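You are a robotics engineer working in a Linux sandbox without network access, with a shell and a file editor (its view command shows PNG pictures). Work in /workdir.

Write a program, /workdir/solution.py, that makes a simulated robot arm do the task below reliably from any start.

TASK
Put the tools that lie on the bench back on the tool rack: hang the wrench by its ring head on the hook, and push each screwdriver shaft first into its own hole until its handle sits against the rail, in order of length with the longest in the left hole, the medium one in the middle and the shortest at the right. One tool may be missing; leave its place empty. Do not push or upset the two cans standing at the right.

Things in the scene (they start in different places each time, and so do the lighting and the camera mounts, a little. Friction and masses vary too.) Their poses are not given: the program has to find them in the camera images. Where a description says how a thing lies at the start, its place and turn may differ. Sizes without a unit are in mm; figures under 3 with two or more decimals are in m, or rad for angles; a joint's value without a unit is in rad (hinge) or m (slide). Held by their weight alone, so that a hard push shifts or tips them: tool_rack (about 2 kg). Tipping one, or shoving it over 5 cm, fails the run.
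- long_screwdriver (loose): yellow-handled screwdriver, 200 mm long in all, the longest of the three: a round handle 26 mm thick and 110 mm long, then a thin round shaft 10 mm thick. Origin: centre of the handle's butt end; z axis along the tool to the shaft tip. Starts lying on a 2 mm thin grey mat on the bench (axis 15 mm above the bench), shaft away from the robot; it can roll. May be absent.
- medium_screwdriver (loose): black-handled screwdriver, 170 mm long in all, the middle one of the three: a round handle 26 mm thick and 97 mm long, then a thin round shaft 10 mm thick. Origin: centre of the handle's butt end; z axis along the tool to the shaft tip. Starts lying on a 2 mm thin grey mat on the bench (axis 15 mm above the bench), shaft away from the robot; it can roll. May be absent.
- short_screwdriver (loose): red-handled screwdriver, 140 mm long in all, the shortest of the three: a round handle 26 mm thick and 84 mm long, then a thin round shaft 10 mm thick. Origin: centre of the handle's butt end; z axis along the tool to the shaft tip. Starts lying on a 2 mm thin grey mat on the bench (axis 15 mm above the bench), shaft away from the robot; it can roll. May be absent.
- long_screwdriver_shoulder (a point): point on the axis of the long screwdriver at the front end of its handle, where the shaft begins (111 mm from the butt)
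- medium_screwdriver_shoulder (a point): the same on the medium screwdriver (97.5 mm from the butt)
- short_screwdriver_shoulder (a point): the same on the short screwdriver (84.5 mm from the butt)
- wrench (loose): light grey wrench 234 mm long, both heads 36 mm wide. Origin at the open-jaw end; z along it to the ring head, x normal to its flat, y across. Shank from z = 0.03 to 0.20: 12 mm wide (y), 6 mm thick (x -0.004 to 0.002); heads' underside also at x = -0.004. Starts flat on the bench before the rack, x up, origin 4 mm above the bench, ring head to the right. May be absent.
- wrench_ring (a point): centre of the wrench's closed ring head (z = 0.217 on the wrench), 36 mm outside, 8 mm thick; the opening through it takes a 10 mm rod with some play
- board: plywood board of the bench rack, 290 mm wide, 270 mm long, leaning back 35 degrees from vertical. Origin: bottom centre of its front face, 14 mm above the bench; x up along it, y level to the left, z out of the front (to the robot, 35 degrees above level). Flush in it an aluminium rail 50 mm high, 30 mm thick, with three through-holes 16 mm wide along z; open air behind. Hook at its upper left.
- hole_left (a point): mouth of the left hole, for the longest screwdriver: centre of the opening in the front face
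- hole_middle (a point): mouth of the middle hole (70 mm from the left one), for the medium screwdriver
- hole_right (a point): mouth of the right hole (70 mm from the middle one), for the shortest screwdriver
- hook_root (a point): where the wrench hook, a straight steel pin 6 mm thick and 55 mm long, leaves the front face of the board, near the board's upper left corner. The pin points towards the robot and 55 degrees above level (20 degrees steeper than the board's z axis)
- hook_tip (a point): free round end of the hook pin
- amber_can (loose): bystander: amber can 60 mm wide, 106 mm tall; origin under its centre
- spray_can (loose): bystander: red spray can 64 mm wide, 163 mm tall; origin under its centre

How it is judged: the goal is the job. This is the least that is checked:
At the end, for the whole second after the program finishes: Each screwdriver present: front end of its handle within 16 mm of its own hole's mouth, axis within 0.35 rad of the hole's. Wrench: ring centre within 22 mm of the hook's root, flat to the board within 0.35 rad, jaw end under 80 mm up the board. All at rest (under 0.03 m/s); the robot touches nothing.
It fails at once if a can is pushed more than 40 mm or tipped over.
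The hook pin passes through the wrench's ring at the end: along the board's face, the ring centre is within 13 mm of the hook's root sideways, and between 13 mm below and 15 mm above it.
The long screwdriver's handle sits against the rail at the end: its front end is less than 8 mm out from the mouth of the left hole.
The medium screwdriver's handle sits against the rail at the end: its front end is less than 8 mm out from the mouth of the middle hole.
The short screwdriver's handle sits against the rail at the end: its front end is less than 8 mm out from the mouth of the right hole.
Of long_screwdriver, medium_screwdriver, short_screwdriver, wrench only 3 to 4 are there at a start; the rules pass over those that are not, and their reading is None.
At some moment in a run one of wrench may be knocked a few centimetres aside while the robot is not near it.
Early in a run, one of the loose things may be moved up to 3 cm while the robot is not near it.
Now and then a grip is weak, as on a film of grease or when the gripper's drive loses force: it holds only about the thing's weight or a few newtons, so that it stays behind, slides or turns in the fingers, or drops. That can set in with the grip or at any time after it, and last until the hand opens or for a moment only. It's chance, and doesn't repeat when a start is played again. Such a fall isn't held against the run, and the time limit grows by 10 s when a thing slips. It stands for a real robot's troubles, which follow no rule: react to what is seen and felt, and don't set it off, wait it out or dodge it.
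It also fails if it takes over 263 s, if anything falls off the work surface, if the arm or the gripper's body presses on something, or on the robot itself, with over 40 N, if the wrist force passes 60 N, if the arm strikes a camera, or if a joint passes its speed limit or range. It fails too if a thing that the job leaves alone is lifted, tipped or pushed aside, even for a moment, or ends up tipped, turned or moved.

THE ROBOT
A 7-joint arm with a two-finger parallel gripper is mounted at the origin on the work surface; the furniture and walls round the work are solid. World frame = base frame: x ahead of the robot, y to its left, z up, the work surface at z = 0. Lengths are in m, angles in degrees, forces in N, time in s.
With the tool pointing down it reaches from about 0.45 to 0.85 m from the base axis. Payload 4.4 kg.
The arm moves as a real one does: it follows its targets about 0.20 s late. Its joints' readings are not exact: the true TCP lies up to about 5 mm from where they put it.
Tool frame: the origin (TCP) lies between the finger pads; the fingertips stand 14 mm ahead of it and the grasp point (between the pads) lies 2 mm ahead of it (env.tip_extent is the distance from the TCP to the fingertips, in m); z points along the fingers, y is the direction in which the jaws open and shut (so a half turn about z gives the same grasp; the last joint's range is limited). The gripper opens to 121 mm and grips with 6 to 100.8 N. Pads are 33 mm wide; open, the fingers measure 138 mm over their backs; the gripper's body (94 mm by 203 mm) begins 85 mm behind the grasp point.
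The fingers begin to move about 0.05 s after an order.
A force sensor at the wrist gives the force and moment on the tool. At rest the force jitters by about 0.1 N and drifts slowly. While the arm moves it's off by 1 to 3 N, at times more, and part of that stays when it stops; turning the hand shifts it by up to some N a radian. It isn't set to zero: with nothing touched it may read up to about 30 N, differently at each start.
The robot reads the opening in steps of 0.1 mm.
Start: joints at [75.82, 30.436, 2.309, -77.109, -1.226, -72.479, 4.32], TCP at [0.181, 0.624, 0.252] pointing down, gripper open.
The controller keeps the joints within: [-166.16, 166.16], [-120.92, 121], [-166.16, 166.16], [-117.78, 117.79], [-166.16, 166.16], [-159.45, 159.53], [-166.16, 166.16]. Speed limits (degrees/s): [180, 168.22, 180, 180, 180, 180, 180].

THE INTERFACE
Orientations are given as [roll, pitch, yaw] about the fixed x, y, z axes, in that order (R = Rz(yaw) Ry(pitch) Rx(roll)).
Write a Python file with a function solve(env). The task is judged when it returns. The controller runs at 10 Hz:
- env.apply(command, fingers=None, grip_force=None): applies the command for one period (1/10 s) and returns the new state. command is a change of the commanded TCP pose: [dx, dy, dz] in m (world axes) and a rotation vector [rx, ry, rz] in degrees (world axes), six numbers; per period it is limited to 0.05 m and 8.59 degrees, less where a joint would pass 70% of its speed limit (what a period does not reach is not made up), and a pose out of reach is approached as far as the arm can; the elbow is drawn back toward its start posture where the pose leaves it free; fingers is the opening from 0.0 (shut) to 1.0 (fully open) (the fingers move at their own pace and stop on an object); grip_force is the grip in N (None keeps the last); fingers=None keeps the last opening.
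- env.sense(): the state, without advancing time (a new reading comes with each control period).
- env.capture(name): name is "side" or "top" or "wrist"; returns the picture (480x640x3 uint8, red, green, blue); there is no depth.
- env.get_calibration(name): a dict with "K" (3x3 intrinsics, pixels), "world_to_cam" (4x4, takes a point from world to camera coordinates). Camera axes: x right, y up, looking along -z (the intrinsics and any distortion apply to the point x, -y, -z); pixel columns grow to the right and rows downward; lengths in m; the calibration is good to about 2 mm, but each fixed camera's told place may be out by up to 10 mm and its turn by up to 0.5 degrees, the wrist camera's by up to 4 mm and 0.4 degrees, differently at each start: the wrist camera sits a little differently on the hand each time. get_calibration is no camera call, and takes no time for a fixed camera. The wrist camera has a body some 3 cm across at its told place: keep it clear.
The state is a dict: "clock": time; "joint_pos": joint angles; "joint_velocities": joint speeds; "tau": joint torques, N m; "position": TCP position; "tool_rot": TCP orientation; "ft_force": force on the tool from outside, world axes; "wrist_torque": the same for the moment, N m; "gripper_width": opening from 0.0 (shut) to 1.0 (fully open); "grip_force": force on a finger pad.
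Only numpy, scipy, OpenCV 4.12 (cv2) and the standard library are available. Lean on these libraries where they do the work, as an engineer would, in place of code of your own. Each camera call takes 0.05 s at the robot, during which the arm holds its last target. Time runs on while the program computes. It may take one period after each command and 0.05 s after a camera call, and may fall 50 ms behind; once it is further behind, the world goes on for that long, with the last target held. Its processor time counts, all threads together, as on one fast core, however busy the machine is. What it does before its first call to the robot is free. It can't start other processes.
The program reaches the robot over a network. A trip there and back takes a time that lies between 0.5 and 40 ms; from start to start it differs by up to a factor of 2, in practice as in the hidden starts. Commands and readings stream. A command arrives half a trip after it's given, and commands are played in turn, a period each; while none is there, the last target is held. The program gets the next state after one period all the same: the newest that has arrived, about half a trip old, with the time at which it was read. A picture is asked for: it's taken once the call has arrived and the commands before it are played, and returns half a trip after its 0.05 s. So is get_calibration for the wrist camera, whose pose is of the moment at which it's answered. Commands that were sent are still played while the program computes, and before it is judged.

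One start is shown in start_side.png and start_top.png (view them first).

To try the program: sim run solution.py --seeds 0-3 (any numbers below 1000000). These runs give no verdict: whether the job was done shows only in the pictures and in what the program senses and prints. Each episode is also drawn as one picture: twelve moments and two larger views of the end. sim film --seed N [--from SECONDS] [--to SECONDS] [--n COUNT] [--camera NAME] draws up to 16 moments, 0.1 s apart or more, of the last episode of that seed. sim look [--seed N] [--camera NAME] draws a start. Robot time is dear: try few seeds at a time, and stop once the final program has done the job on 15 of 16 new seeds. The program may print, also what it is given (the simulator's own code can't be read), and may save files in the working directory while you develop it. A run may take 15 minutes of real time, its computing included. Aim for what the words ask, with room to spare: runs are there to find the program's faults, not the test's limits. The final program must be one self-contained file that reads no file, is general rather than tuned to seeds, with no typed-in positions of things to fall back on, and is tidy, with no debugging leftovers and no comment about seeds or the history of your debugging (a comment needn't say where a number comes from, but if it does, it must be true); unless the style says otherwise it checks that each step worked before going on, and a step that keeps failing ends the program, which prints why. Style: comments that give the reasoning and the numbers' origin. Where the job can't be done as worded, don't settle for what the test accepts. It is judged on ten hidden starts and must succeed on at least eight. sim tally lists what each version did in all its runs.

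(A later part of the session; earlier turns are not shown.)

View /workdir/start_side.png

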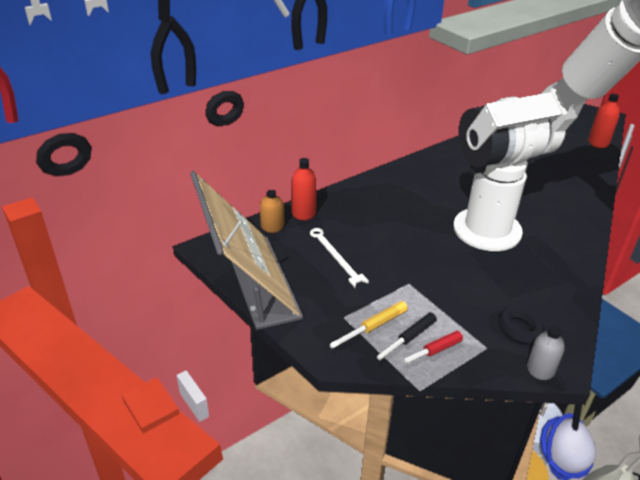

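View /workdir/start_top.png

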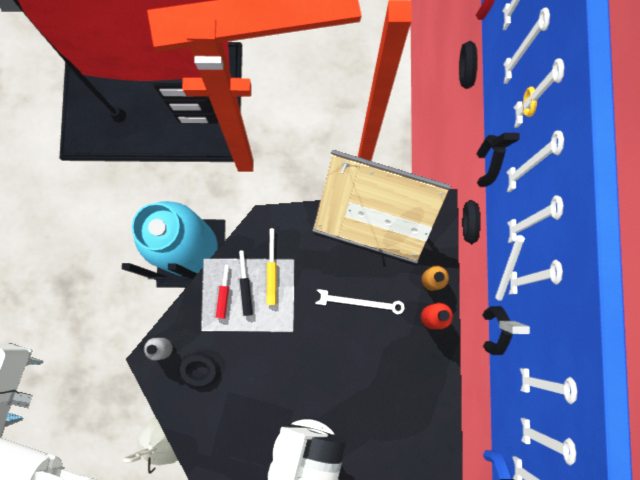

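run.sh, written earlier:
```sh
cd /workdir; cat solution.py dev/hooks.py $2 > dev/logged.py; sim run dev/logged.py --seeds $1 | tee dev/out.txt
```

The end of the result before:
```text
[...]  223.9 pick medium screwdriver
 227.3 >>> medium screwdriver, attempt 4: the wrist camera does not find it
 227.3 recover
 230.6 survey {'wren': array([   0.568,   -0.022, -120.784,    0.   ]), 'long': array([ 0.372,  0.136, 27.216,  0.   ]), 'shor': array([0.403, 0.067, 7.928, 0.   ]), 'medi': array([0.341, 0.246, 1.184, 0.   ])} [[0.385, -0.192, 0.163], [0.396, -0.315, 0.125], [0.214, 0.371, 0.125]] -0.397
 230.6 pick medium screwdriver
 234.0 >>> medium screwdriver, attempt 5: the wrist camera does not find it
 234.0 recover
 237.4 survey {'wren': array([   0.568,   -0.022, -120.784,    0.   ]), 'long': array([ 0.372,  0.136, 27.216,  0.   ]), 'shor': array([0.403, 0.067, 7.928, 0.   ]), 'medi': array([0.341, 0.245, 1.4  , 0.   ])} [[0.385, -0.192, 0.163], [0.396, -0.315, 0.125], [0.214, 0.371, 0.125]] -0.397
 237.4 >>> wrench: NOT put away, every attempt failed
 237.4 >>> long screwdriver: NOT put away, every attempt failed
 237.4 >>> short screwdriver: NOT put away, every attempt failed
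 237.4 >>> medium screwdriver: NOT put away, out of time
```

```bash
cd /workdir; PYTHONPATH=dev python3 - <<'E'
from ed import *
with Ed() as e:
    e.r("grid((-0.047, 0.049), (-0.1, 0.1), (-0.142, -0.083))), 8)","grid((-0.047, 0.022), (-0.1, 0.1), (-0.16, -0.083))), 6)")
    e.r("(-0.02, 0.05, 0.15, 0, -22, 12), (-0.03, -0.04, 0.15, 0, -22, -15)","(-0.02, 0.03, 0.15, 12, -22, 0), (-0.03, -0.04, 0.15, 0, -22, -18)")
s=open('dev/hooks.py').read()
s=s.replace("im=cv2.merge(r.rgb).astype('u1')","im=cv2.merge(r.rgb).astype('u1')").replace("mask=r.unhidden>0","mask=r.unhidden.astype('u1')")
s=s.replace(";_pk.dump(_R,open(f'/workdir/dev/r{tag}.pkl','wb'))","""
        for i,p in enumerate(_R.pop('pics')): _pk.dump(p,open(f'/workdir/dev/d/{tag}_{i}.pkl','wb'))
        _pk.dump(_R,open(f'/workdir/dev/d/{tag}.pkl','wb'))""")
s=s.replace("_solve=solve","""_rec=Job.recover;_N=[0]
def _r(s):
    _N[0]+=1
    if _N[0]>_MAXFAIL: raise RuntimeError('dev abort')
    _rec(s)
Job.recover=_r;_MAXFAIL=1
_solve=solve""").replace("except Exception: print(_tb.format_exc())","except RuntimeError as e: print(e)\n    except Exception: print(_tb.format_exc())")
open('dev/hooks.py','w').write(s)
E
mkdir -p dev/d; rm dev/r[0-9]*
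cat > dev/t3.py <<'E'
import sys,pickle;sys.path[:0]=['dev','.']
from solution import *;from mont import *
L,P=pickle.load(open('dev/p1.pkl','rb'));ims=[]
class E:
    def __init__(s,i): s.p=P[i]
    def sense(s): return s.p[3]
    def apply(s,*a,**k): return s.p[3]
    def capture(s,n): return s.p[1]
    def get_calibration(s,n): return s.p[2]
for i,t in ((1,LONG),(6,WRENCH),(12,SHORT)):
    v=Arm(E(i)).look();p=find_lying(v,t,lambda p:p[:,0]>0);print(p is not None);ims.append((P[i][1]*(.6+.4*v.unhidden[...,None])).astype('u1'))
mont(ims)
E
python3 dev/t3.py
```

View /workdir/dev/m.png

```text
True
True
True
```

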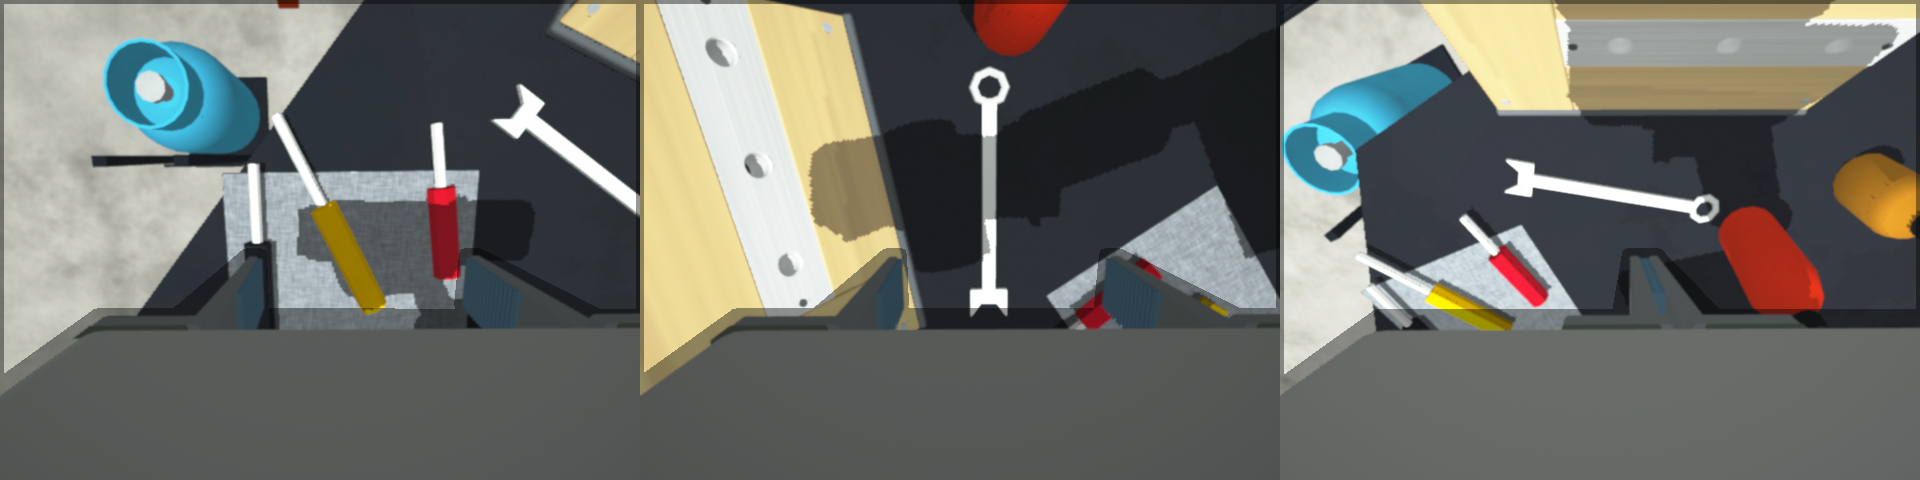

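```bash
cd /workdir; sed -i 's/hand @ shift(-0.05)  #/hand @ shift(-0.06)  #/; s/(\*middle\[:2\], 0.14)/(*middle[:2], 0.16)/' solution.py; bash dev/run.sh 0; cat dev/r[0-9]*.txt
```

```text
seed 0: ran (219.27 s, 3.06 s of it while the program computed)
  peaks (forces smoothed over 0.04 s; joint_speed as a share of its limit): {'wrist_N': 16.96, 'joint_speed': 0.58}
  printed:
    [71] long screwdriver, attempt 1: it shifted in the fingers
    [218] medium screwdriver, attempt 1: it shifted in the fingers
    [218] dev abort
    log 9737
seed 0 drawn, picture: /workdir/pics/film_5_0.png
1 run
   0.0 survey {'wren': array([   0.564,    0.022, -125.144,    0.   ]), 'long': array([ 0.377,  0.137, 27.216,  0.   ]), 'shor': array([0.409, 0.068, 7.928, 0.   ]), 'medi': array([0.346, 0.247, 1.184, 0.   ])} [[0.39, -0.192, 0.163], [0.402, -0.314, 0.125], [0.219, 0.372, 0.125]] -0.396
   0.0 calibrate
  20.3    cal [  0.5613  -0.1428 -24.6299] [ 0.   -0.36 -0.22 -0.13  0.35  0.29  0.12] [ 0.0763 -0.0252 -0.1964]
  25.1 survey {'wren': array([   0.56 ,    0.02 , -125.144,    0.   ]), 'long': array([ 0.373,  0.136, 27.216,  0.   ]), 'shor': array([0.405, 0.067, 7.928, 0.   ]), 'medi': array([0.342, 0.245, 1.184, 0.   ])} [[0.386, -0.194, 0.163], [0.398, -0.315, 0.125], [0.215, 0.37, 0.125]] -0.397
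  25.1 pick wrench
  31.5    close [  0.4929  -0.0756 234.784 ] 0.96 pic 8
  31.5    grasp [ 0.12    0.     -0.0127] tilt [-10.  -0.] (0.036000000000000004, True) room 0.024 [ 0.02  13.     0.011]
  35.2    feel (0.04, 8.0) False left mm [ 0.2  0.2 -0.6] peakF [ 0.4  0.3 -1. ] end [ 0.2  0.1 -0.4] fold 0.482
  37.6    feel (0.006, 2.5) True left mm [-0.1  0.2 -4.7] peakF [-2.7  0.7 14.1] end [-2.1 -0.1  9.9] fold 0.481
  38.6    hold [0.4435 0.     0.532 ] 0.6 w 0.0105 80 pic 9 [  -7.   35.   -7. -114.   26.  -31.   90.]
  40.2    hold [-0.1555  0.3326  0.532 ] 0.6 w 0.0105 80 pic 10 [  -5.   30.  -10. -113.   24.  -37.   92.]
  40.2 hang
  46.5    hold [0.1037 1.3056 0.532 ] 0.32 w 0.0105 80 pic 11 [  28.   23.  -26. -113.  -19.  -19.   47.]
  48.5    feel (0.015, 4.0) False left mm [-0.   0.5 -0.4] peakF [-0.4  0.1  0.4] end [0.2 0.2 0. ] fold 0.51
  49.9    feel (0.03, 5.0) False left mm [-0.1 -0.1 -0.7] peakF [ 0.1 -0.9  0.5] end [-0.3 -0.1  0.1] fold 0.515
  50.5    feel (0.015, 3.0) False left mm [-0.8  0.3 -1. ] peakF [ 0.3 -0.   0.1] end [-0.1 -0.1 -0. ] fold 0.512
  54.5 inspect [  0.5613  -0.1428 -24.6299] {'wrench': 0.0} ['[ 0.0014  7.464  -0.0017] 0.48', '[ -0.0039  -0.744  -10.744 ] 0.00', '[ 0.0489  3.82   10.324 ] 0.00', '[ 0.061 14.432  4.   ] 0.19'] pic 12
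  59.1 survey {'long': array([ 0.373,  0.136, 27.216,  0.   ]), 'shor': array([0.405, 0.067, 7.928, 0.   ]), 'medi': array([0.342, 0.246, 1.24 , 0.   ])} [[0.388, -0.191, 0.163], [0.397, -0.315, 0.125], [0.215, 0.371, 0.125]] -0.397
  59.1 pick long screwdriver
  62.5    close [ 0.462   0.1795 26.456 ] 0.79 pic 14
  62.5    grasp [ 0.018  0.    -0.001] tilt [ 0. -0.] (0.05, True) room 0.03 [0.02 0.   0.02]
  66.6    feel (0.04, 8.0) False left mm [-0.   0.4 -0.6] peakF [ 0.3 -0.2  0.8] end [ 0.1 -0.2 -0.1] fold 0.425
  68.6    feel (0.006, 2.5) True left mm [ 0.1  0.4 -7.9] peakF [-3.5  2.6 17.6] end [-0.1  0.1  0.1] fold 0.424
  69.7    hold [0.     0.     0.3808] 0.59 w 0.0251 80 pic 15 [  49.   41.  -35. -118.   41.  -35.  -41.]
  71.5    hold [0.4147 7.1501 0.3808] 0.63 w 0.0251 80 pic 16 [  54.   37.  -40. -116.   36.  -41.  -37.]
  71.5 >>> long screwdriver, attempt 1: it shifted in the fingers
  71.5 recover
  71.9 reassess_hold
  72.1    hold [0.5235 7.9018 0.3808] 0.3 w 0.0251 80 pic 18 [  54.   37.  -40. -115.   36.  -41.  -37.]
  72.1 lay_down
  81.7    feel (0.015, 3.0) True left mm [ 0.2 -0.  -2.1] peakF [-1.5  1.7 15.5] end [ 0.3 -0.1  0. ] fold 0.586
  88.0 survey {'long': array([   0.566,    0.039, -108.4  ,    0.   ]), 'shor': array([0.405, 0.067, 7.928, 0.   ]), 'medi': array([0.342, 0.246, 1.184, 0.   ])} [[0.388, -0.191, 0.163], [0.397, -0.315, 0.125], [0.215, 0.371, 0.125]] -0.397
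  88.0 pick long screwdriver
  94.0    close [  0.5343  -0.0577 251.76  ] 0.92 pic 20
  94.0    grasp [ 0.0367  0.     -0.0048] tilt [15. -0.] (0.05, True) room 0.021 [0.02 0.   0.  ]
  97.6    feel (0.04, 8.0) False left mm [ 0.  -0.  -0.5] peakF [0.3 0.6 0.2] end [0.2 0.1 0.3] fold 0.597
 100.2    feel (0.006, 2.5) True left mm [-0.1  0.1 -4.9] peakF [-3.   1.8 11.9] end [-1.8  0.8  6. ] fold 0.596
 101.2    hold [1.568  0.     0.4413] 0.74 w 0.0251 80 pic 21 [  19.   43.  -10. -100.   -9.  -45.  126.]
 103.5    hold [0.1037 0.0778 0.4413] 0.74 w 0.0251 80 pic 22 [ 19.  39.  -8. -98. -10. -51. 127.]
 103.5 insert
 109.6    hold [0.1728 0.7536 0.4413] 0.61 w 0.0251 80 pic 23 [ -9.  27.   3. -94.   3. -74.  17.]
 112.0    feel (0.01, 3.0) False left mm [ 0.1 -0.2 -0.2] peakF [-0.4  0.4  0.1] end [-0.3  0.1 -0.1] fold 0.651
 112.2    hold [0.1037 0.54   0.4413] 0.55 w 0.0251 80 pic 24 [ -9.  30.   2. -91.   3. -74.  16.]
 115.0    feel (0.03, 6.0) False left mm [ 0.3  0.1 -0.5] peakF [-0.1 -0.9  0. ] end [ 0.1 -0.1  0. ] fold 0.698
 116.9    feel (0.008, 3.0) True left mm [ 0.4  0.1 -1. ] peakF [-3.3  0.9  3. ] end [-3.2  1.1  1.3] fold 0.703
 120.2 inspect [  0.5613  -0.1428 -24.6299] {'wrench': 0.0, 'long screwdriver': 0.003} ['[ 0.0014  7.608  -0.0015] 0.47', '[ 0.003 11.748  0.   ] 0.89', '[0.0456 3.624  9.372 ] 0.00', '[ 0.06  16.448 -6.   ] 0.18'] pic 25
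 124.8 survey {'shor': array([0.404, 0.067, 7.928, 0.   ]), 'medi': array([0.342, 0.245, 1.4  , 0.   ])} [[0.387, -0.191, 0.163], [0.397, -0.315, 0.125], [0.215, 0.371, 0.125]] -0.397
 124.8 pick short screwdriver
 128.5    close [0.4734 0.075  7.576 ] 0.88 pic 27
 128.5    grasp [ 0.0301  0.     -0.0024] tilt [ 5. -0.] (0.05, np.True_) room 0.082 [  0.0128 -18.       0.02  ]
 132.6    feel (0.04, 8.0) False left mm [ 0.1  0.5 -0.7] peakF [ 0.   0.  -0.7] end [-0.  -0.4 -0.6] fold 0.419
 134.7    feel (0.006, 2.5) True left mm [-0.1  0.8 -7.4] peakF [-1.4  1.9 12.2] end [0.6 0.7 0.8] fold 0.418
 135.7    hold [-0.3917  0.      0.454 ] 0.64 w 0.0251 80 pic 28 [  39.   41.  -37. -118.   48.  -32.  -40.]
 137.5    hold [-0.48   -2.5378  0.454 ] 0.64 w 0.0251 80 pic 29 [  44.   38.  -43. -116.   43.  -38.  -35.]
 137.5 insert
 143.1    hold [-0.2765 -1.8024  0.454 ] 0.66 w 0.0251 80 pic 30 [ -5.  43. -11. -81.  -7. -84.   6.]
 145.5    feel (0.01, 3.0) False left mm [ 0.2 -0.  -0.2] peakF [ 0.2 -0.4  0.1] end [ 0.2 -0.1 -0.1] fold 0.717
 145.7    hold [-0.7392 -1.3421  0.454 ] 0.57 w 0.0251 80 pic 31 [ -9.  44.  -5. -79. -10. -85.   8.]
 146.9    feel (0.03, 6.0) False left mm [ 0.5 -0.1 -0.4] peakF [-1.   0.1 -0.2] end [-0.1 -0.2 -0.2] fold 0.735
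 148.3 push_home short screwdriver
 154.2    feel (0.01, 7.0) False left mm [ 0.2  0.3 -0.4] peakF [-3.   1.3  4.4] end [-3.   1.3  4.4] fold 0.629
 157.1 inspect [  0.5637  -0.1464 -22.4741] {'wrench': 0.0, 'long screwdriver': 0.002, 'short screwdriver': 0.0068} ['[ 0.0018  7.496  -0.0011] 0.50', '[ 0.002 17.148  0.   ] 0.89', '[ 0.0068  4.896  -3.552 ] 0.88', '[ 0.061 15.3    2.   ] 0.19'] pic 32
 161.7 survey {'medi': array([0.342, 0.246, 1.184, 0.   ])} [[0.388, -0.191, 0.163], [0.398, -0.315, 0.125], [0.215, 0.371, 0.125]] -0.397
 161.7 push_home short screwdriver
 169.7    feel (0.01, 7.0) False left mm [ 0.4  0.2 -0.3] peakF [-3.5  0.1  4.8] end [-3.5  0.1  4.8] fold 0.634
 172.1 inspect [  0.5664  -0.1491 -20.1494] {'wrench': 0.0, 'long screwdriver': 0.003, 'short screwdriver': 0.0076} ['[ 0.0016  7.64   -0.0009] 0.50', '[ 0.003 13.58   0.   ] 0.89', '[ 0.0076  3.804  -4.448 ] 0.89', '[ 0.06  15.832  4.   ] 0.20'] pic 34
 176.7 survey {'medi': array([0.342, 0.246, 1.24 , 0.   ])} [[0.388, -0.191, 0.163], [0.398, -0.315, 0.125], [0.216, 0.371, 0.125]] -0.397
 176.7 push_home short screwdriver
 184.8    feel (0.01, 7.0) False left mm [ 0.4  0.2 -0.3] peakF [-3.5  0.4  4.9] end [-3.5  0.4  4.9] fold 0.639
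 187.2 inspect [  0.5692  -0.1516 -17.8325] {'wrench': 0.0, 'long screwdriver': 0.003, 'short screwdriver': 0.0074} ['[ 0.0017  7.704  -0.0008] 0.50', '[ 0.003 13.58   0.   ] 0.89', '[ 0.0074  4.376  -4.252 ] 0.89', '[ 0.059 18.072  4.   ] 0.21'] pic 36
 191.8 survey {'medi': array([0.342, 0.246, 1.184, 0.   ])} [[0.388, -0.191, 0.163], [0.398, -0.315, 0.125], [0.215, 0.371, 0.125]] -0.397
 191.8 pick medium screwdriver
 194.9    close [ 0.4256  0.2461 -0.144 ] 0.86 pic 38
 194.9    grasp [ 0.0488  0.     -0.0037] tilt [10. -0.] (0.05, True) room 0.073 [0.02 0.   0.  ]
 199.4    feel (0.04, 8.0) False left mm [-0.   0.3 -0.7] peakF [0.3 0.6 0.5] end [ 0.1 -0.3 -0.3] fold 0.42
 201.4    feel (0.006, 2.5) True left mm [-0.1  0.2 -7.2] peakF [-2.1  0.3 13.2] end [-0.5  2.4  3.7] fold 0.418
 202.4    hold [0.5837 0.     0.532 ] 0.57 w 0.0257 10 pic 39 [  68.   43.  -38. -118.   46.  -26.   -3.]
 204.2    hold [-0.3283  2.2915  0.532 ] 0.57 w 0.0251 80 pic 40 [  74.   40.  -45. -116.   41.  -32.    2.]
 204.2 insert
 211.8    hold [-0.1037  2.4326  0.532 ] 0.47 w 0.0251 80 pic 41 [-13.  37.  -3. -83.   2. -80.   1.]
 213.9    feel (0.01, 3.0) True left mm [ 6.7 -2.4 -4.8] peakF [-4.9  1.5  5.5] end [ 0.2 -0.2  0. ] fold 0.7
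 214.5    hold [1.088  2.7538 0.532 ] 0.43 w 0.0251 80 pic 42 [-15.  37.   1. -83.   0. -80.   3.]
 216.9    feel (0.01, 3.0) False left mm [ 1.  -0.1 -0.2] peakF [-0.1  0.1  0.7] end [-0.2 -0.1 -0.2] fold 0.709
 217.1    hold [-0.3917  3.684   0.532 ] 0.39 w 0.0251 80 pic 43 [-16.  38.   2. -81.  -1. -81.   3.]
 217.9 >>> medium screwdriver, attempt 1: it shifted in the fingers
 217.9 >>> dev abort
```

```bash
cd /workdir; cat > dev/show.py <<'E'
import sys,pickle;sys.path[:0]=['dev','.']
from mont import *
ims=[]
for a in sys.argv[2:]:
    p=pickle.load(open(f'dev/d/{a if "_" in a else sys.argv[1]+"_"+a}.pkl','rb'));im=p['im'].copy();cv2.putText(im,f"{a} {p['t']:.1f} {p['ctx']}",(5,470),0,.6,(255,255,0),2);ims.append(im)
mont(ims)
E
python3 dev/show.py 9737 9 11 12 15 16 18 23 24 32; python3 -c "
import pickle,numpy as np
np.set_printoptions(precision=4,suppress=True,linewidth=170)
R=pickle.load(open('dev/d/9737.pkl','rb'))
for s in R['states']:
    if 67.5<s['clock']<71.5 or 36.7<s['clock']<39: print(round(s['clock'],2),s['position'],s['tool_rot'].round(2),s['target'][2,3].round(4),s['ft_force'].round(1),s['wrist_torque'].round(2),round(s['gripper_width']*121,1),round(s['grip_force']),s['ctx'])
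"
```

View /workdir/dev/m.png

View /workdir/pics/film_5_0.png

```text
36.73 [ 0.4898 -0.0761  0.0157] [ 179.53    9.79 -124.65] 0.0175 [  3.6   6.5 -15.9] [0.01 0.22 0.06] 36.0 0 pick/feel
36.83 [ 0.4897 -0.0761  0.0151] [ 179.53    9.79 -124.64] 0.0169 [  3.8   6.6 -15.7] [-0.01  0.21  0.06] 36.0 0 pick/feel
36.92 [ 0.4898 -0.076   0.0145] [ 179.53    9.79 -124.64] 0.0163 [  3.9   6.7 -15.8] [-0.    0.21  0.08] 36.0 0 pick/feel
37.02 [ 0.4898 -0.0761  0.014 ] [ 179.53    9.79 -124.64] 0.0158 [  4.    6.6 -15.8] [0.   0.19 0.08] 36.0 0 pick/feel
37.12 [ 0.4898 -0.076   0.0135] [ 179.53    9.8  -124.64] 0.0152 [ 2.6  6.7 -9. ] [0.17 0.3  0.09] 36.0 3 pick/feel
37.23 [ 0.4898 -0.0761  0.0133] [ 179.52    9.81 -124.65] 0.0169 [ 1.1  7.  -2. ] [0.42 0.53 0.14] 36.0 7 pick/feel
37.33 [ 0.4898 -0.076   0.0133] [ 179.52    9.82 -124.65] 0.0169 [ 1.1  7.  -1.6] [0.43 0.55 0.14] 36.0 7 pick/feel
37.42 [ 0.4898 -0.076   0.0133] [ 179.52    9.82 -124.66] 0.0169 [ 1.1  7.  -3.4] [0.37 0.6  0.14] 36.0 6 pick/feel
37.52 [ 0.4898 -0.0761  0.0134] [ 179.52    9.82 -124.69] 0.0169 [ 1.5  6.4 -5.4] [0.21 0.51 0.14] 36.0 5 pick/feel
37.62 [ 0.4898 -0.0761  0.0134] [ 179.52    9.82 -124.69] 0.0169 [ 1.7  6.2 -5.8] [0.15 0.47 0.13] 36.0 5 pick/feel
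37.73 [ 0.4898 -0.076   0.0134] [ 179.51    9.82 -124.7 ] 0.0165 [ 1.9  6.2 -6. ] [0.14 0.45 0.13] 36.0 5 pick
37.83 [ 0.4899 -0.0761  0.0134] [ 179.52    9.82 -124.7 ] 0.0168 [ 2.   6.2 -6.8] [0.09 0.43 0.13] 36.0 5 pick
37.92 [ 0.4898 -0.076   0.0135] [ 179.51    9.82 -124.7 ] 0.0171 [ 2.5  5.9 -8.4] [0.05 0.37 0.1 ] 36.0 4 pick
38.02 [ 0.4898 -0.076   0.0135] [ 179.51    9.82 -124.71] 0.0172 [  2.8   6.1 -10.8] [-0.01  0.27  0.09] 36.0 2 pick
38.12 [ 0.4898 -0.0761  0.0137] [ 179.52    9.82 -124.71] 0.0172 [  5.3   5.2 -13.2] [-0.2  -0.23  0.02] 35.4 1 pick
38.23 [ 0.4896 -0.0761  0.0138] [ 179.49    9.8  -124.71] 0.0172 [  3.8   6.  -15.3] [-0.05  0.14  0.05] 23.3 0 pick
38.33 [ 0.4892 -0.0759  0.014 ] [ 179.45    9.78 -124.7 ] 0.0172 [  4.1   6.5 -16.9] [-0.03  0.21  0.06] 10.6 80 pick
38.42 [ 0.4892 -0.0759  0.0141] [ 179.46    9.77 -124.68] 0.0172 [  4.1   6.3 -16.7] [-0.05  0.22  0.07] 10.5 80 pick
38.63 [ 0.4894 -0.0759  0.0144] [ 179.48    9.77 -124.65] 0.0172 [  3.8   6.5 -17.1] [-0.05  0.22  0.08] 10.5 80 pick/look
38.73 [ 0.4896 -0.076   0.0146] [ 179.51    9.77 -124.65] 0.0195 [  4.    6.6 -17. ] [-0.05  0.23  0.07] 10.5 80 pick
38.83 [ 0.4895 -0.076   0.015 ] [ 179.49    9.77 -124.65] 0.0247 [  3.8   6.6 -17.2] [-0.06  0.24  0.07] 10.5 80 pick
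38.93 [ 0.4894 -0.076   0.0172] [ 179.46    9.76 -124.66] 0.0298 [  4.1   6.7 -17.5] [-0.06  0.23  0.08] 10.5 80 pick
67.54 [0.3865 0.1433 0.0169] [179.96   0.62  27.08] 0.0184 [  5.7   8.7 -15.6] [ 0.16 -0.25 -0.06] 50.0 0 pick/feel
67.64 [0.3865 0.1433 0.0163] [179.96   0.63  27.08] 0.0178 [  5.9   8.7 -15.4] [ 0.15 -0.24 -0.07] 50.0 0 pick/feel
67.74 [0.3864 0.1434 0.0158] [179.97   0.62  27.08] 0.0172 [  6.    8.6 -15.4] [ 0.14 -0.25 -0.07] 50.0 0 pick/feel
67.84 [0.3864 0.1434 0.0152] [179.97   0.62  27.09] 0.0166 [  6.1   8.7 -15.3] [ 0.15 -0.25 -0.08] 50.0 0 pick/feel
67.94 [0.3865 0.1434 0.0146] [179.97   0.62  27.09] 0.016 [  5.8   8.4 -15.3] [ 0.16 -0.24 -0.07] 50.0 0 pick/feel
68.04 [0.3865 0.1434 0.0141] [179.97   0.62  27.1 ] 0.0154 [  5.5   9.  -11.4] [ 0.09 -0.2  -0.09] 50.0 2 pick/feel
68.14 [0.3865 0.1434 0.0138] [179.99   0.6   27.08] 0.0172 [ 2.5 11.3  1.9] [ 0.61  0.43 -0.06] 49.9 9 pick/feel
68.24 [0.3865 0.1434 0.0139] [179.99   0.58  27.06] 0.0172 [ 3.6 11.4 -5.2] [ 0.69  0.19 -0.04] 49.9 5 pick/feel
68.34 [0.3864 0.1433 0.0141] [179.95   0.58  27.09] 0.0172 [  5.3  10.3 -13.8] [ 0.48 -0.15 -0.05] 49.9 1 pick/feel
68.44 [0.3864 0.1431 0.0142] [179.93   0.59  27.05] 0.0172 [  5.9   8.5 -15.3] [ 0.17 -0.28 -0.07] 49.9 0 pick/feel
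68.54 [0.3861 0.143  0.0142] [179.94   0.63  27.03] 0.0172 [  5.8   8.6 -15.5] [ 0.14 -0.24 -0.07] 50.0 0 pick/feel
68.64 [0.3862 0.1431 0.0143] [179.95   0.64  27.05] 0.0172 [  5.9   8.7 -15.6] [ 0.15 -0.25 -0.09] 50.0 0 pick/feel
68.74 [0.3863 0.1431 0.0144] [179.95   0.64  27.06] 0.017 [  6.    8.7 -15.4] [ 0.14 -0.25 -0.05] 50.0 0 pick
68.84 [0.3864 0.1432 0.0144] [179.95   0.64  27.07] 0.0173 [  5.7   8.8 -15.5] [ 0.15 -0.24 -0.07] 50.0 0 pick
68.94 [0.3863 0.1432 0.0145] [179.95   0.66  27.08] 0.0176 [  5.7   8.7 -15.5] [ 0.14 -0.23 -0.06] 50.0 0 pick
69.04 [0.3863 0.1432 0.0146] [179.94   0.67  27.09] 0.0177 [  5.6   8.9 -15.6] [ 0.14 -0.24 -0.08] 50.0 0 pick
69.14 [0.3863 0.1431 0.0148] [179.93   0.69  27.09] 0.0177 [  5.7   8.7 -15.5] [ 0.16 -0.24 -0.07] 49.3 0 pick
69.24 [0.3864 0.1432 0.015 ] [179.94   0.67  27.1 ] 0.0177 [  5.7   8.7 -15.6] [ 0.14 -0.23 -0.07] 37.3 0 pick
69.34 [0.3864 0.1433 0.0151] [179.95   0.66  27.09] 0.0177 [  5.7   8.6 -16.1] [ 0.12 -0.23 -0.08] 25.1 80 pick
69.44 [0.3864 0.1433 0.0152] [179.96   0.65  27.1 ] 0.0177 [  5.8   8.6 -16.5] [ 0.14 -0.21 -0.06] 25.1 80 pick
69.65 [0.3864 0.1433 0.0153] [179.96   0.64  27.1 ] 0.0177 [  5.8   8.7 -16.5] [ 0.13 -0.2  -0.06] 25.1 80 pick/look
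69.75 [0.3864 0.1433 0.0153] [179.96   0.64  27.09] 0.0201 [  5.8   8.6 -16.7] [ 0.13 -0.21 -0.08] 25.1 80 pick
69.85 [0.3863 0.1433 0.0158] [179.96   0.66  27.09] 0.0252 [  5.8   8.7 -17. ] [ 0.13 -0.22 -0.08] 25.1 80 pick
69.95 [0.3862 0.1433 0.018 ] [179.96   0.68  27.08] 0.0304 [  6.2   9.2 -16.7] [ 0.13 -0.19 -0.06] 25.1 80 pick
70.05 [0.3864 0.1433 0.0221] [179.95   0.66  27.09] 0.0327 [  6.3   8.8 -16.5] [ 0.13 -0.21 -0.08] 25.1 80 pick
70.15 [0.3867 0.1434 0.0265] [179.95   0.6   27.1 ] 0.0363 [  6.4   9.  -16.8] [ 0.14 -0.23 -0.07] 25.1 80 pick
70.25 [0.3866 0.1435 0.0299] [179.96   0.6   27.1 ] 0.045 [  6.    8.1 -15.9] [ 0.13 -0.21 -0.07] 25.1 80 pick
70.35 [0.3862 0.1434 0.0343] [179.97   0.67  27.09] 0.0554 [  5.1   9.  -17.1] [ 0.13 -0.2  -0.09] 25.1 80 pick
70.45 [0.3863 0.1433 0.0416] [179.96   0.68  27.09] 0.0641 [  5.4   9.4 -16.2] [ 0.15 -0.24 -0.07] 25.7 11 pick
70.55 [0.3866 0.1433 0.0507] [179.95   0.63  27.09] 0.0677 [  6.8   8.9 -16.3] [ 0.13 -0.21 -0.08] 25.1 80 pick
70.65 [0.3869 0.1436 0.0586] [179.96   0.55  27.11] 0.0677 [  5.8   8.9 -16.2] [ 0.13 -0.2  -0.07] 25.1 80 pick
70.75 [0.3869 0.1438 0.0631] [179.96   0.52  27.13] 0.0677 [  5.7   8.9 -16. ] [ 0.13 -0.22 -0.07] 25.1 80 pick
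70.85 [0.3865 0.1437 0.0645] [179.97   0.59  27.12] 0.0677 [  5.7   8.5 -16.6] [ 0.13 -0.2  -0.07] 25.1 80 pick
70.95 [0.3863 0.1435 0.0648] [179.96   0.65  27.1 ] 0.0677 [  5.7   8.4 -16.5] [ 0.13 -0.2  -0.08] 25.1 80 pick
71.05 [0.3863 0.1433 0.0649] [179.95   0.67  27.09] 0.0677 [  5.8   8.5 -16.6] [ 0.12 -0.21 -0.08] 25.1 80 pick
71.15 [0.3864 0.1433 0.0651] [179.95   0.66  27.08] 0.0677 [  5.9   8.7 -16.6] [ 0.12 -0.21 -0.07] 25.1 80 pick
71.25 [0.3864 0.1432 0.0652] [179.95   0.65  27.07] 0.0677 [  5.8   8.6 -16.5] [ 0.13 -0.21 -0.07] 25.1 80 pick
71.47 [0.3864 0.1434 0.0653] [179.95   0.64  27.09] 0.0675 [  5.8   8.7 -16.4] [ 0.13 -0.2  -0.07] 25.1 80 pick/look
```

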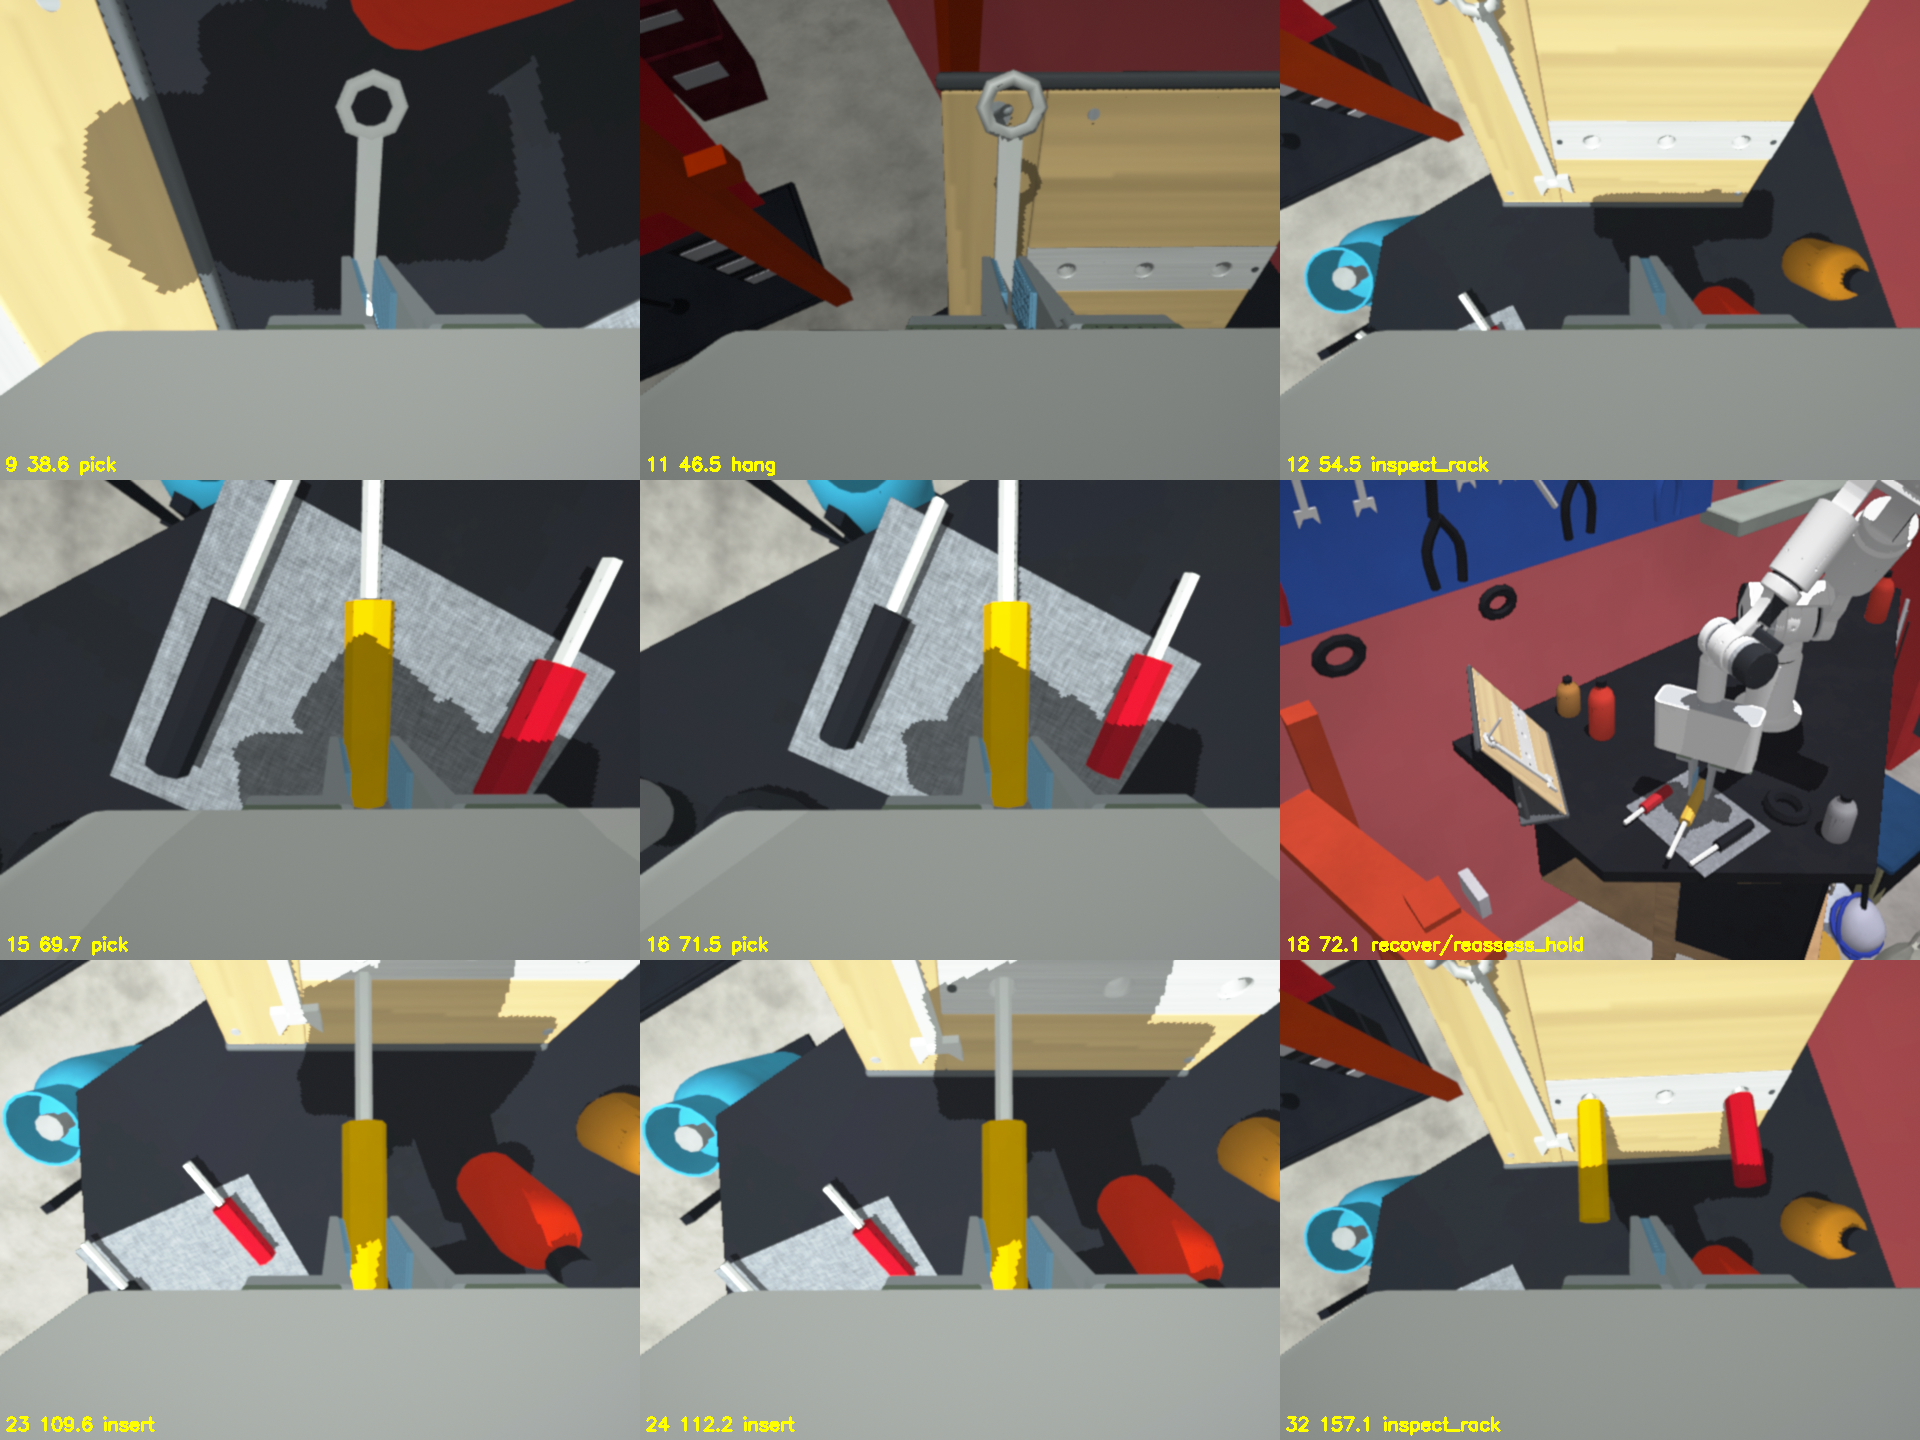

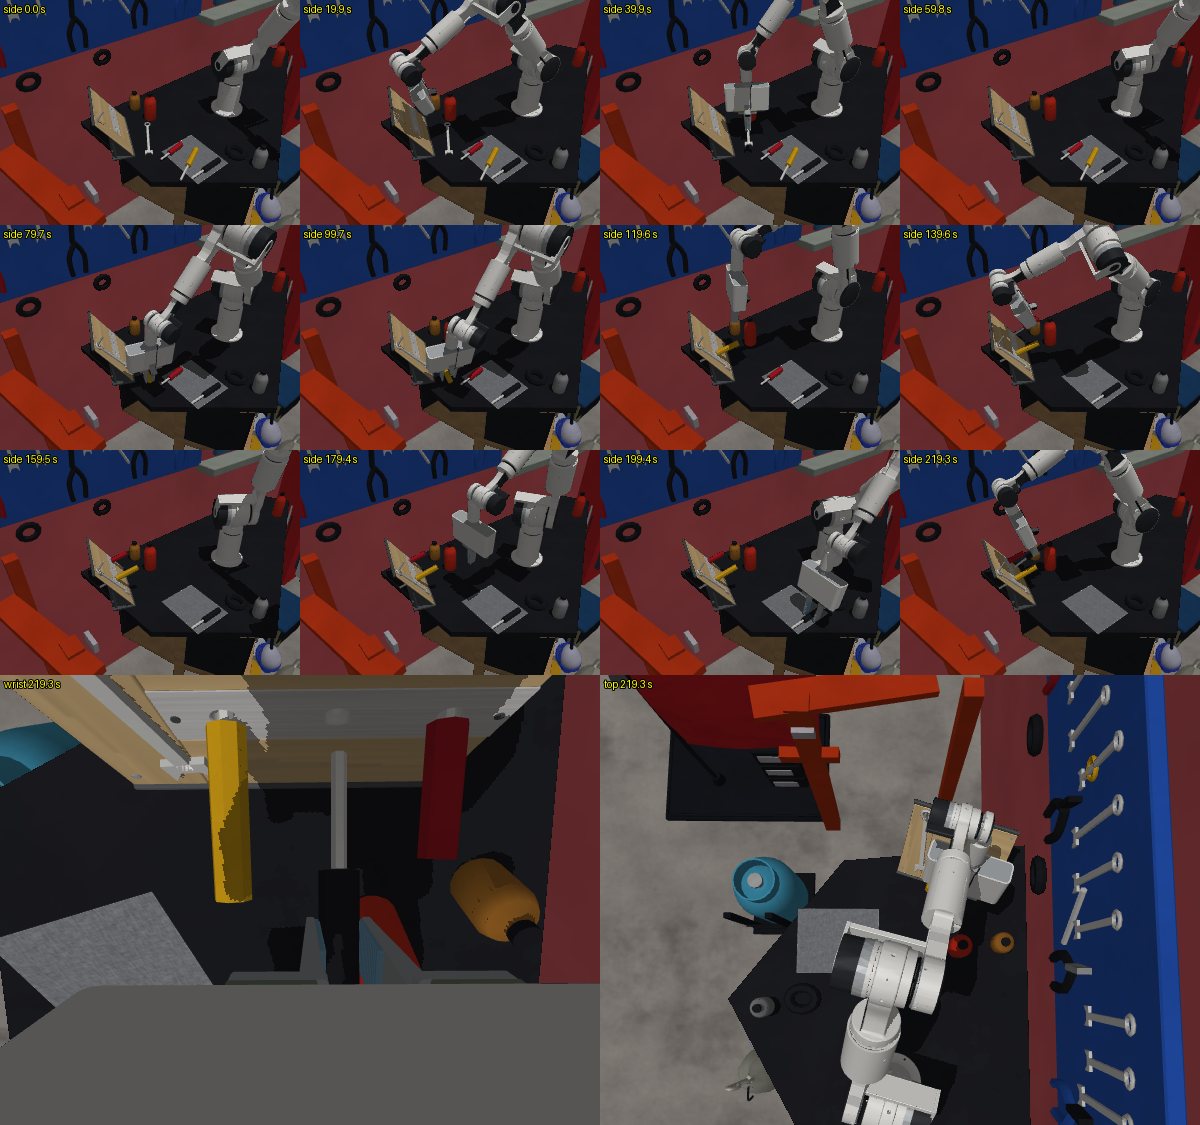

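```bash
cd /workdir; sim film --seed 0 --from 50.2 --to 52.4 --n 12 --camera wrist
cat > dev/t4.py <<'E'
import sys,pickle,glob;sys.path[:0]=['dev','.']
from solution import *
np.set_printoptions(precision=2,suppress=True,linewidth=170)
def edge(v,px,n,reach=3.5):
    o=np.arange(-reach-.5,reach+.51,.25);q=px[:,None]+o[:,None]*n
    pr=np.stack([sample(c,q) for c in v.rgb],-1);g=np.linalg.norm(pr[:,4:]-pr[:,:-4],axis=-1);o=o[2:-2]
    w=np.maximum(g-.5*g.max(1,keepdims=True),0);return (w*o).sum(1)/(w.sum(1)+1e-9),g.max(1)*sample(v.unhidden,px)
tag=sys.argv[1]
for i in range(len(glob.glob(f'dev/d/{tag}_*'))):
    p=pickle.load(open(f'dev/d/{tag}_{i}.pkl','rb'))
    if not p['held'] or p['name']!='wrist' or p['held']=='wrench': continue
    t=[t for t in TOOLS if t.name==p['held']][0];v=View(p['im'],p['K'],p['cam']);v.unhidden=p['mask'].astype('f4');T=p['hand']@inverse(p['grasp'])
    out=[]
    for a,b,r in((p['grasp'][0,3]+.02,t.handle-.004,.013),(t.handle+.005,t.length-.004,.005)):
        u,s=v.project(transform(T,grid(np.linspace(a,b,30),[0],[0])));n=np.array([1.,0])
        l,gl=edge(v,u-s*r*n,n);rr,gr=edge(v,u+s*r*n,n);ok=(gl>12)&(gr>12)
        out+=[np.median(((l+rr)/2)[ok]),np.median(((rr-l)/2)[ok]),ok.sum()]
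    for x,ys,z in((t.handle,(-.009,.009),0),(t.handle,(-.002,.002),0),(t.length,(-.002,0,.002),-.004)):
        u,s=v.project(transform(T,grid([x],ys,[z])));d,g=edge(v,u,np.array([0,-1.]),5);out.append(d.mean() if g.min()>12 else np.nan)
    print(i,t.name[:4],p['ctx'][:6],np.array(out))
E
python3 -W ignore dev/t4.py 9737; python3 -c "
import sys,pickle;sys.path.append('dev');from mont import *
mont([cv2.resize(pickle.load(open(f'dev/d/9737_{i}.pkl','rb'))['im'][30:260,330:400],None,fx=4,fy=4,interpolation=cv2.INTER_NEAREST) for i in (28,29,30,39,40,41,43)],c=7)"
```

View /workdir/dev/m.png

```text
picture: /workdir/pics/part_0_0.png
15 long pick [ 0.6  -0.34 28.    0.79 -0.28 18.   -0.69  1.07   nan]
16 long pick [-0.88 -1.12 28.   -2.29 -0.24 18.   -2.66 -1.69   nan]
17 long recove [-0.9  -1.1  28.   -2.39 -0.23 18.   -2.61 -1.62   nan]
21 long pick [ 0.78  0.37 28.    1.29  0.39 30.    2.97  3.57  1.04]
22 long pick [ 0.58  0.41 28.    1.03  0.43 30.    0.37  0.79 -1.52]
23 long insert [ 0.76  0.14 28.    1.2   0.22 30.    0.23  1.06  1.83]
24 long insert [ 0.55  0.13 28.    0.85  0.22 22.    0.18  0.85   nan]
28 shor pick [ 0.92 -0.14 27.    1.34  0.5  30.   -0.67 -1.22  0.27]
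29 shor pick [ 1.   -0.13 27.    1.47  0.55 30.   -0.91 -0.18  1.04]
30 shor insert [ 0.81  0.31 27.    1.36  0.34 30.   -0.95 -0.08  0.58]
31 shor insert [ 0.77  0.12 27.    1.31  0.31 24.   -1.37 -0.51 -0.29]
39 medi pick [ 1.1  -0.05 26.    0.3  -0.63 30.    0.1   1.7   2.2 ]
40 medi pick [ 1.91  0.93 26.   -0.27 -0.71 30.   -1.26 -0.04 -3.24]
41 medi insert [ 0.25 -0.35  7.    0.35  0.24 30.     nan -0.06 -3.19]
42 medi insert [ 0.7   0.22 20.    0.22  0.22 29.     nan  2.28   nan]
43 medi insert [ 0.58 -0.05 26.    0.3   0.21 24.     nan -0.2   4.52]
```

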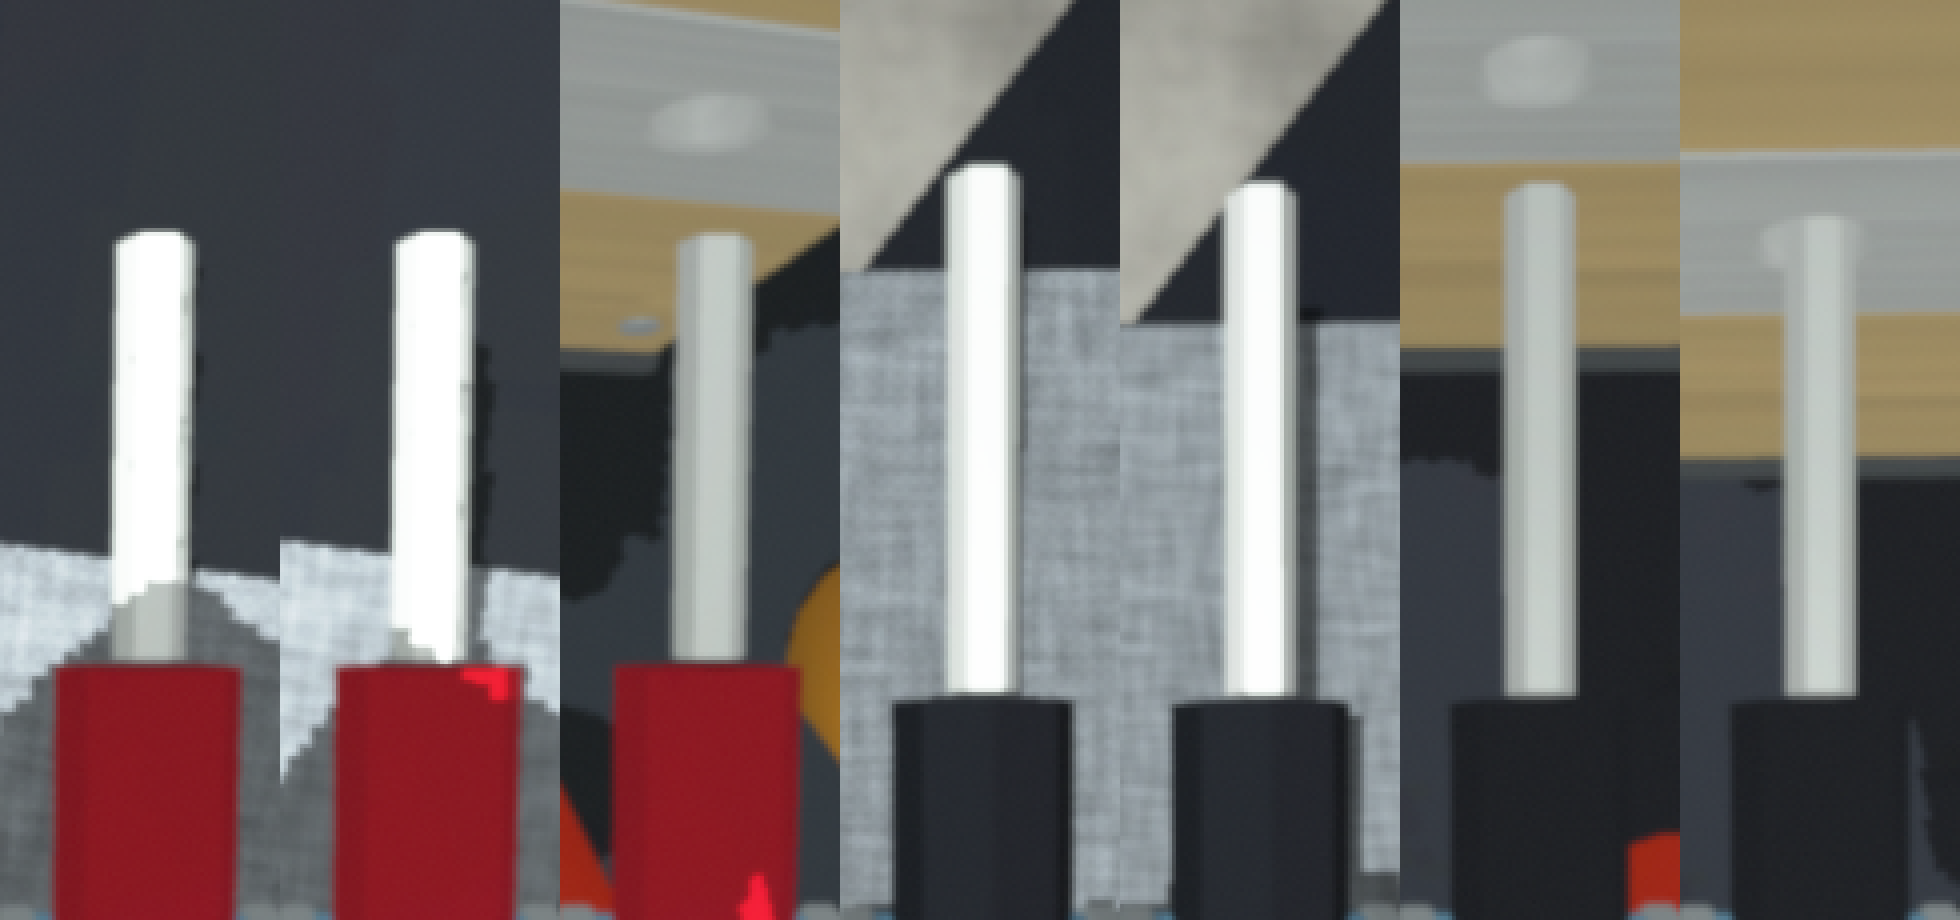

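View /workdir/pics/part_0_0.png

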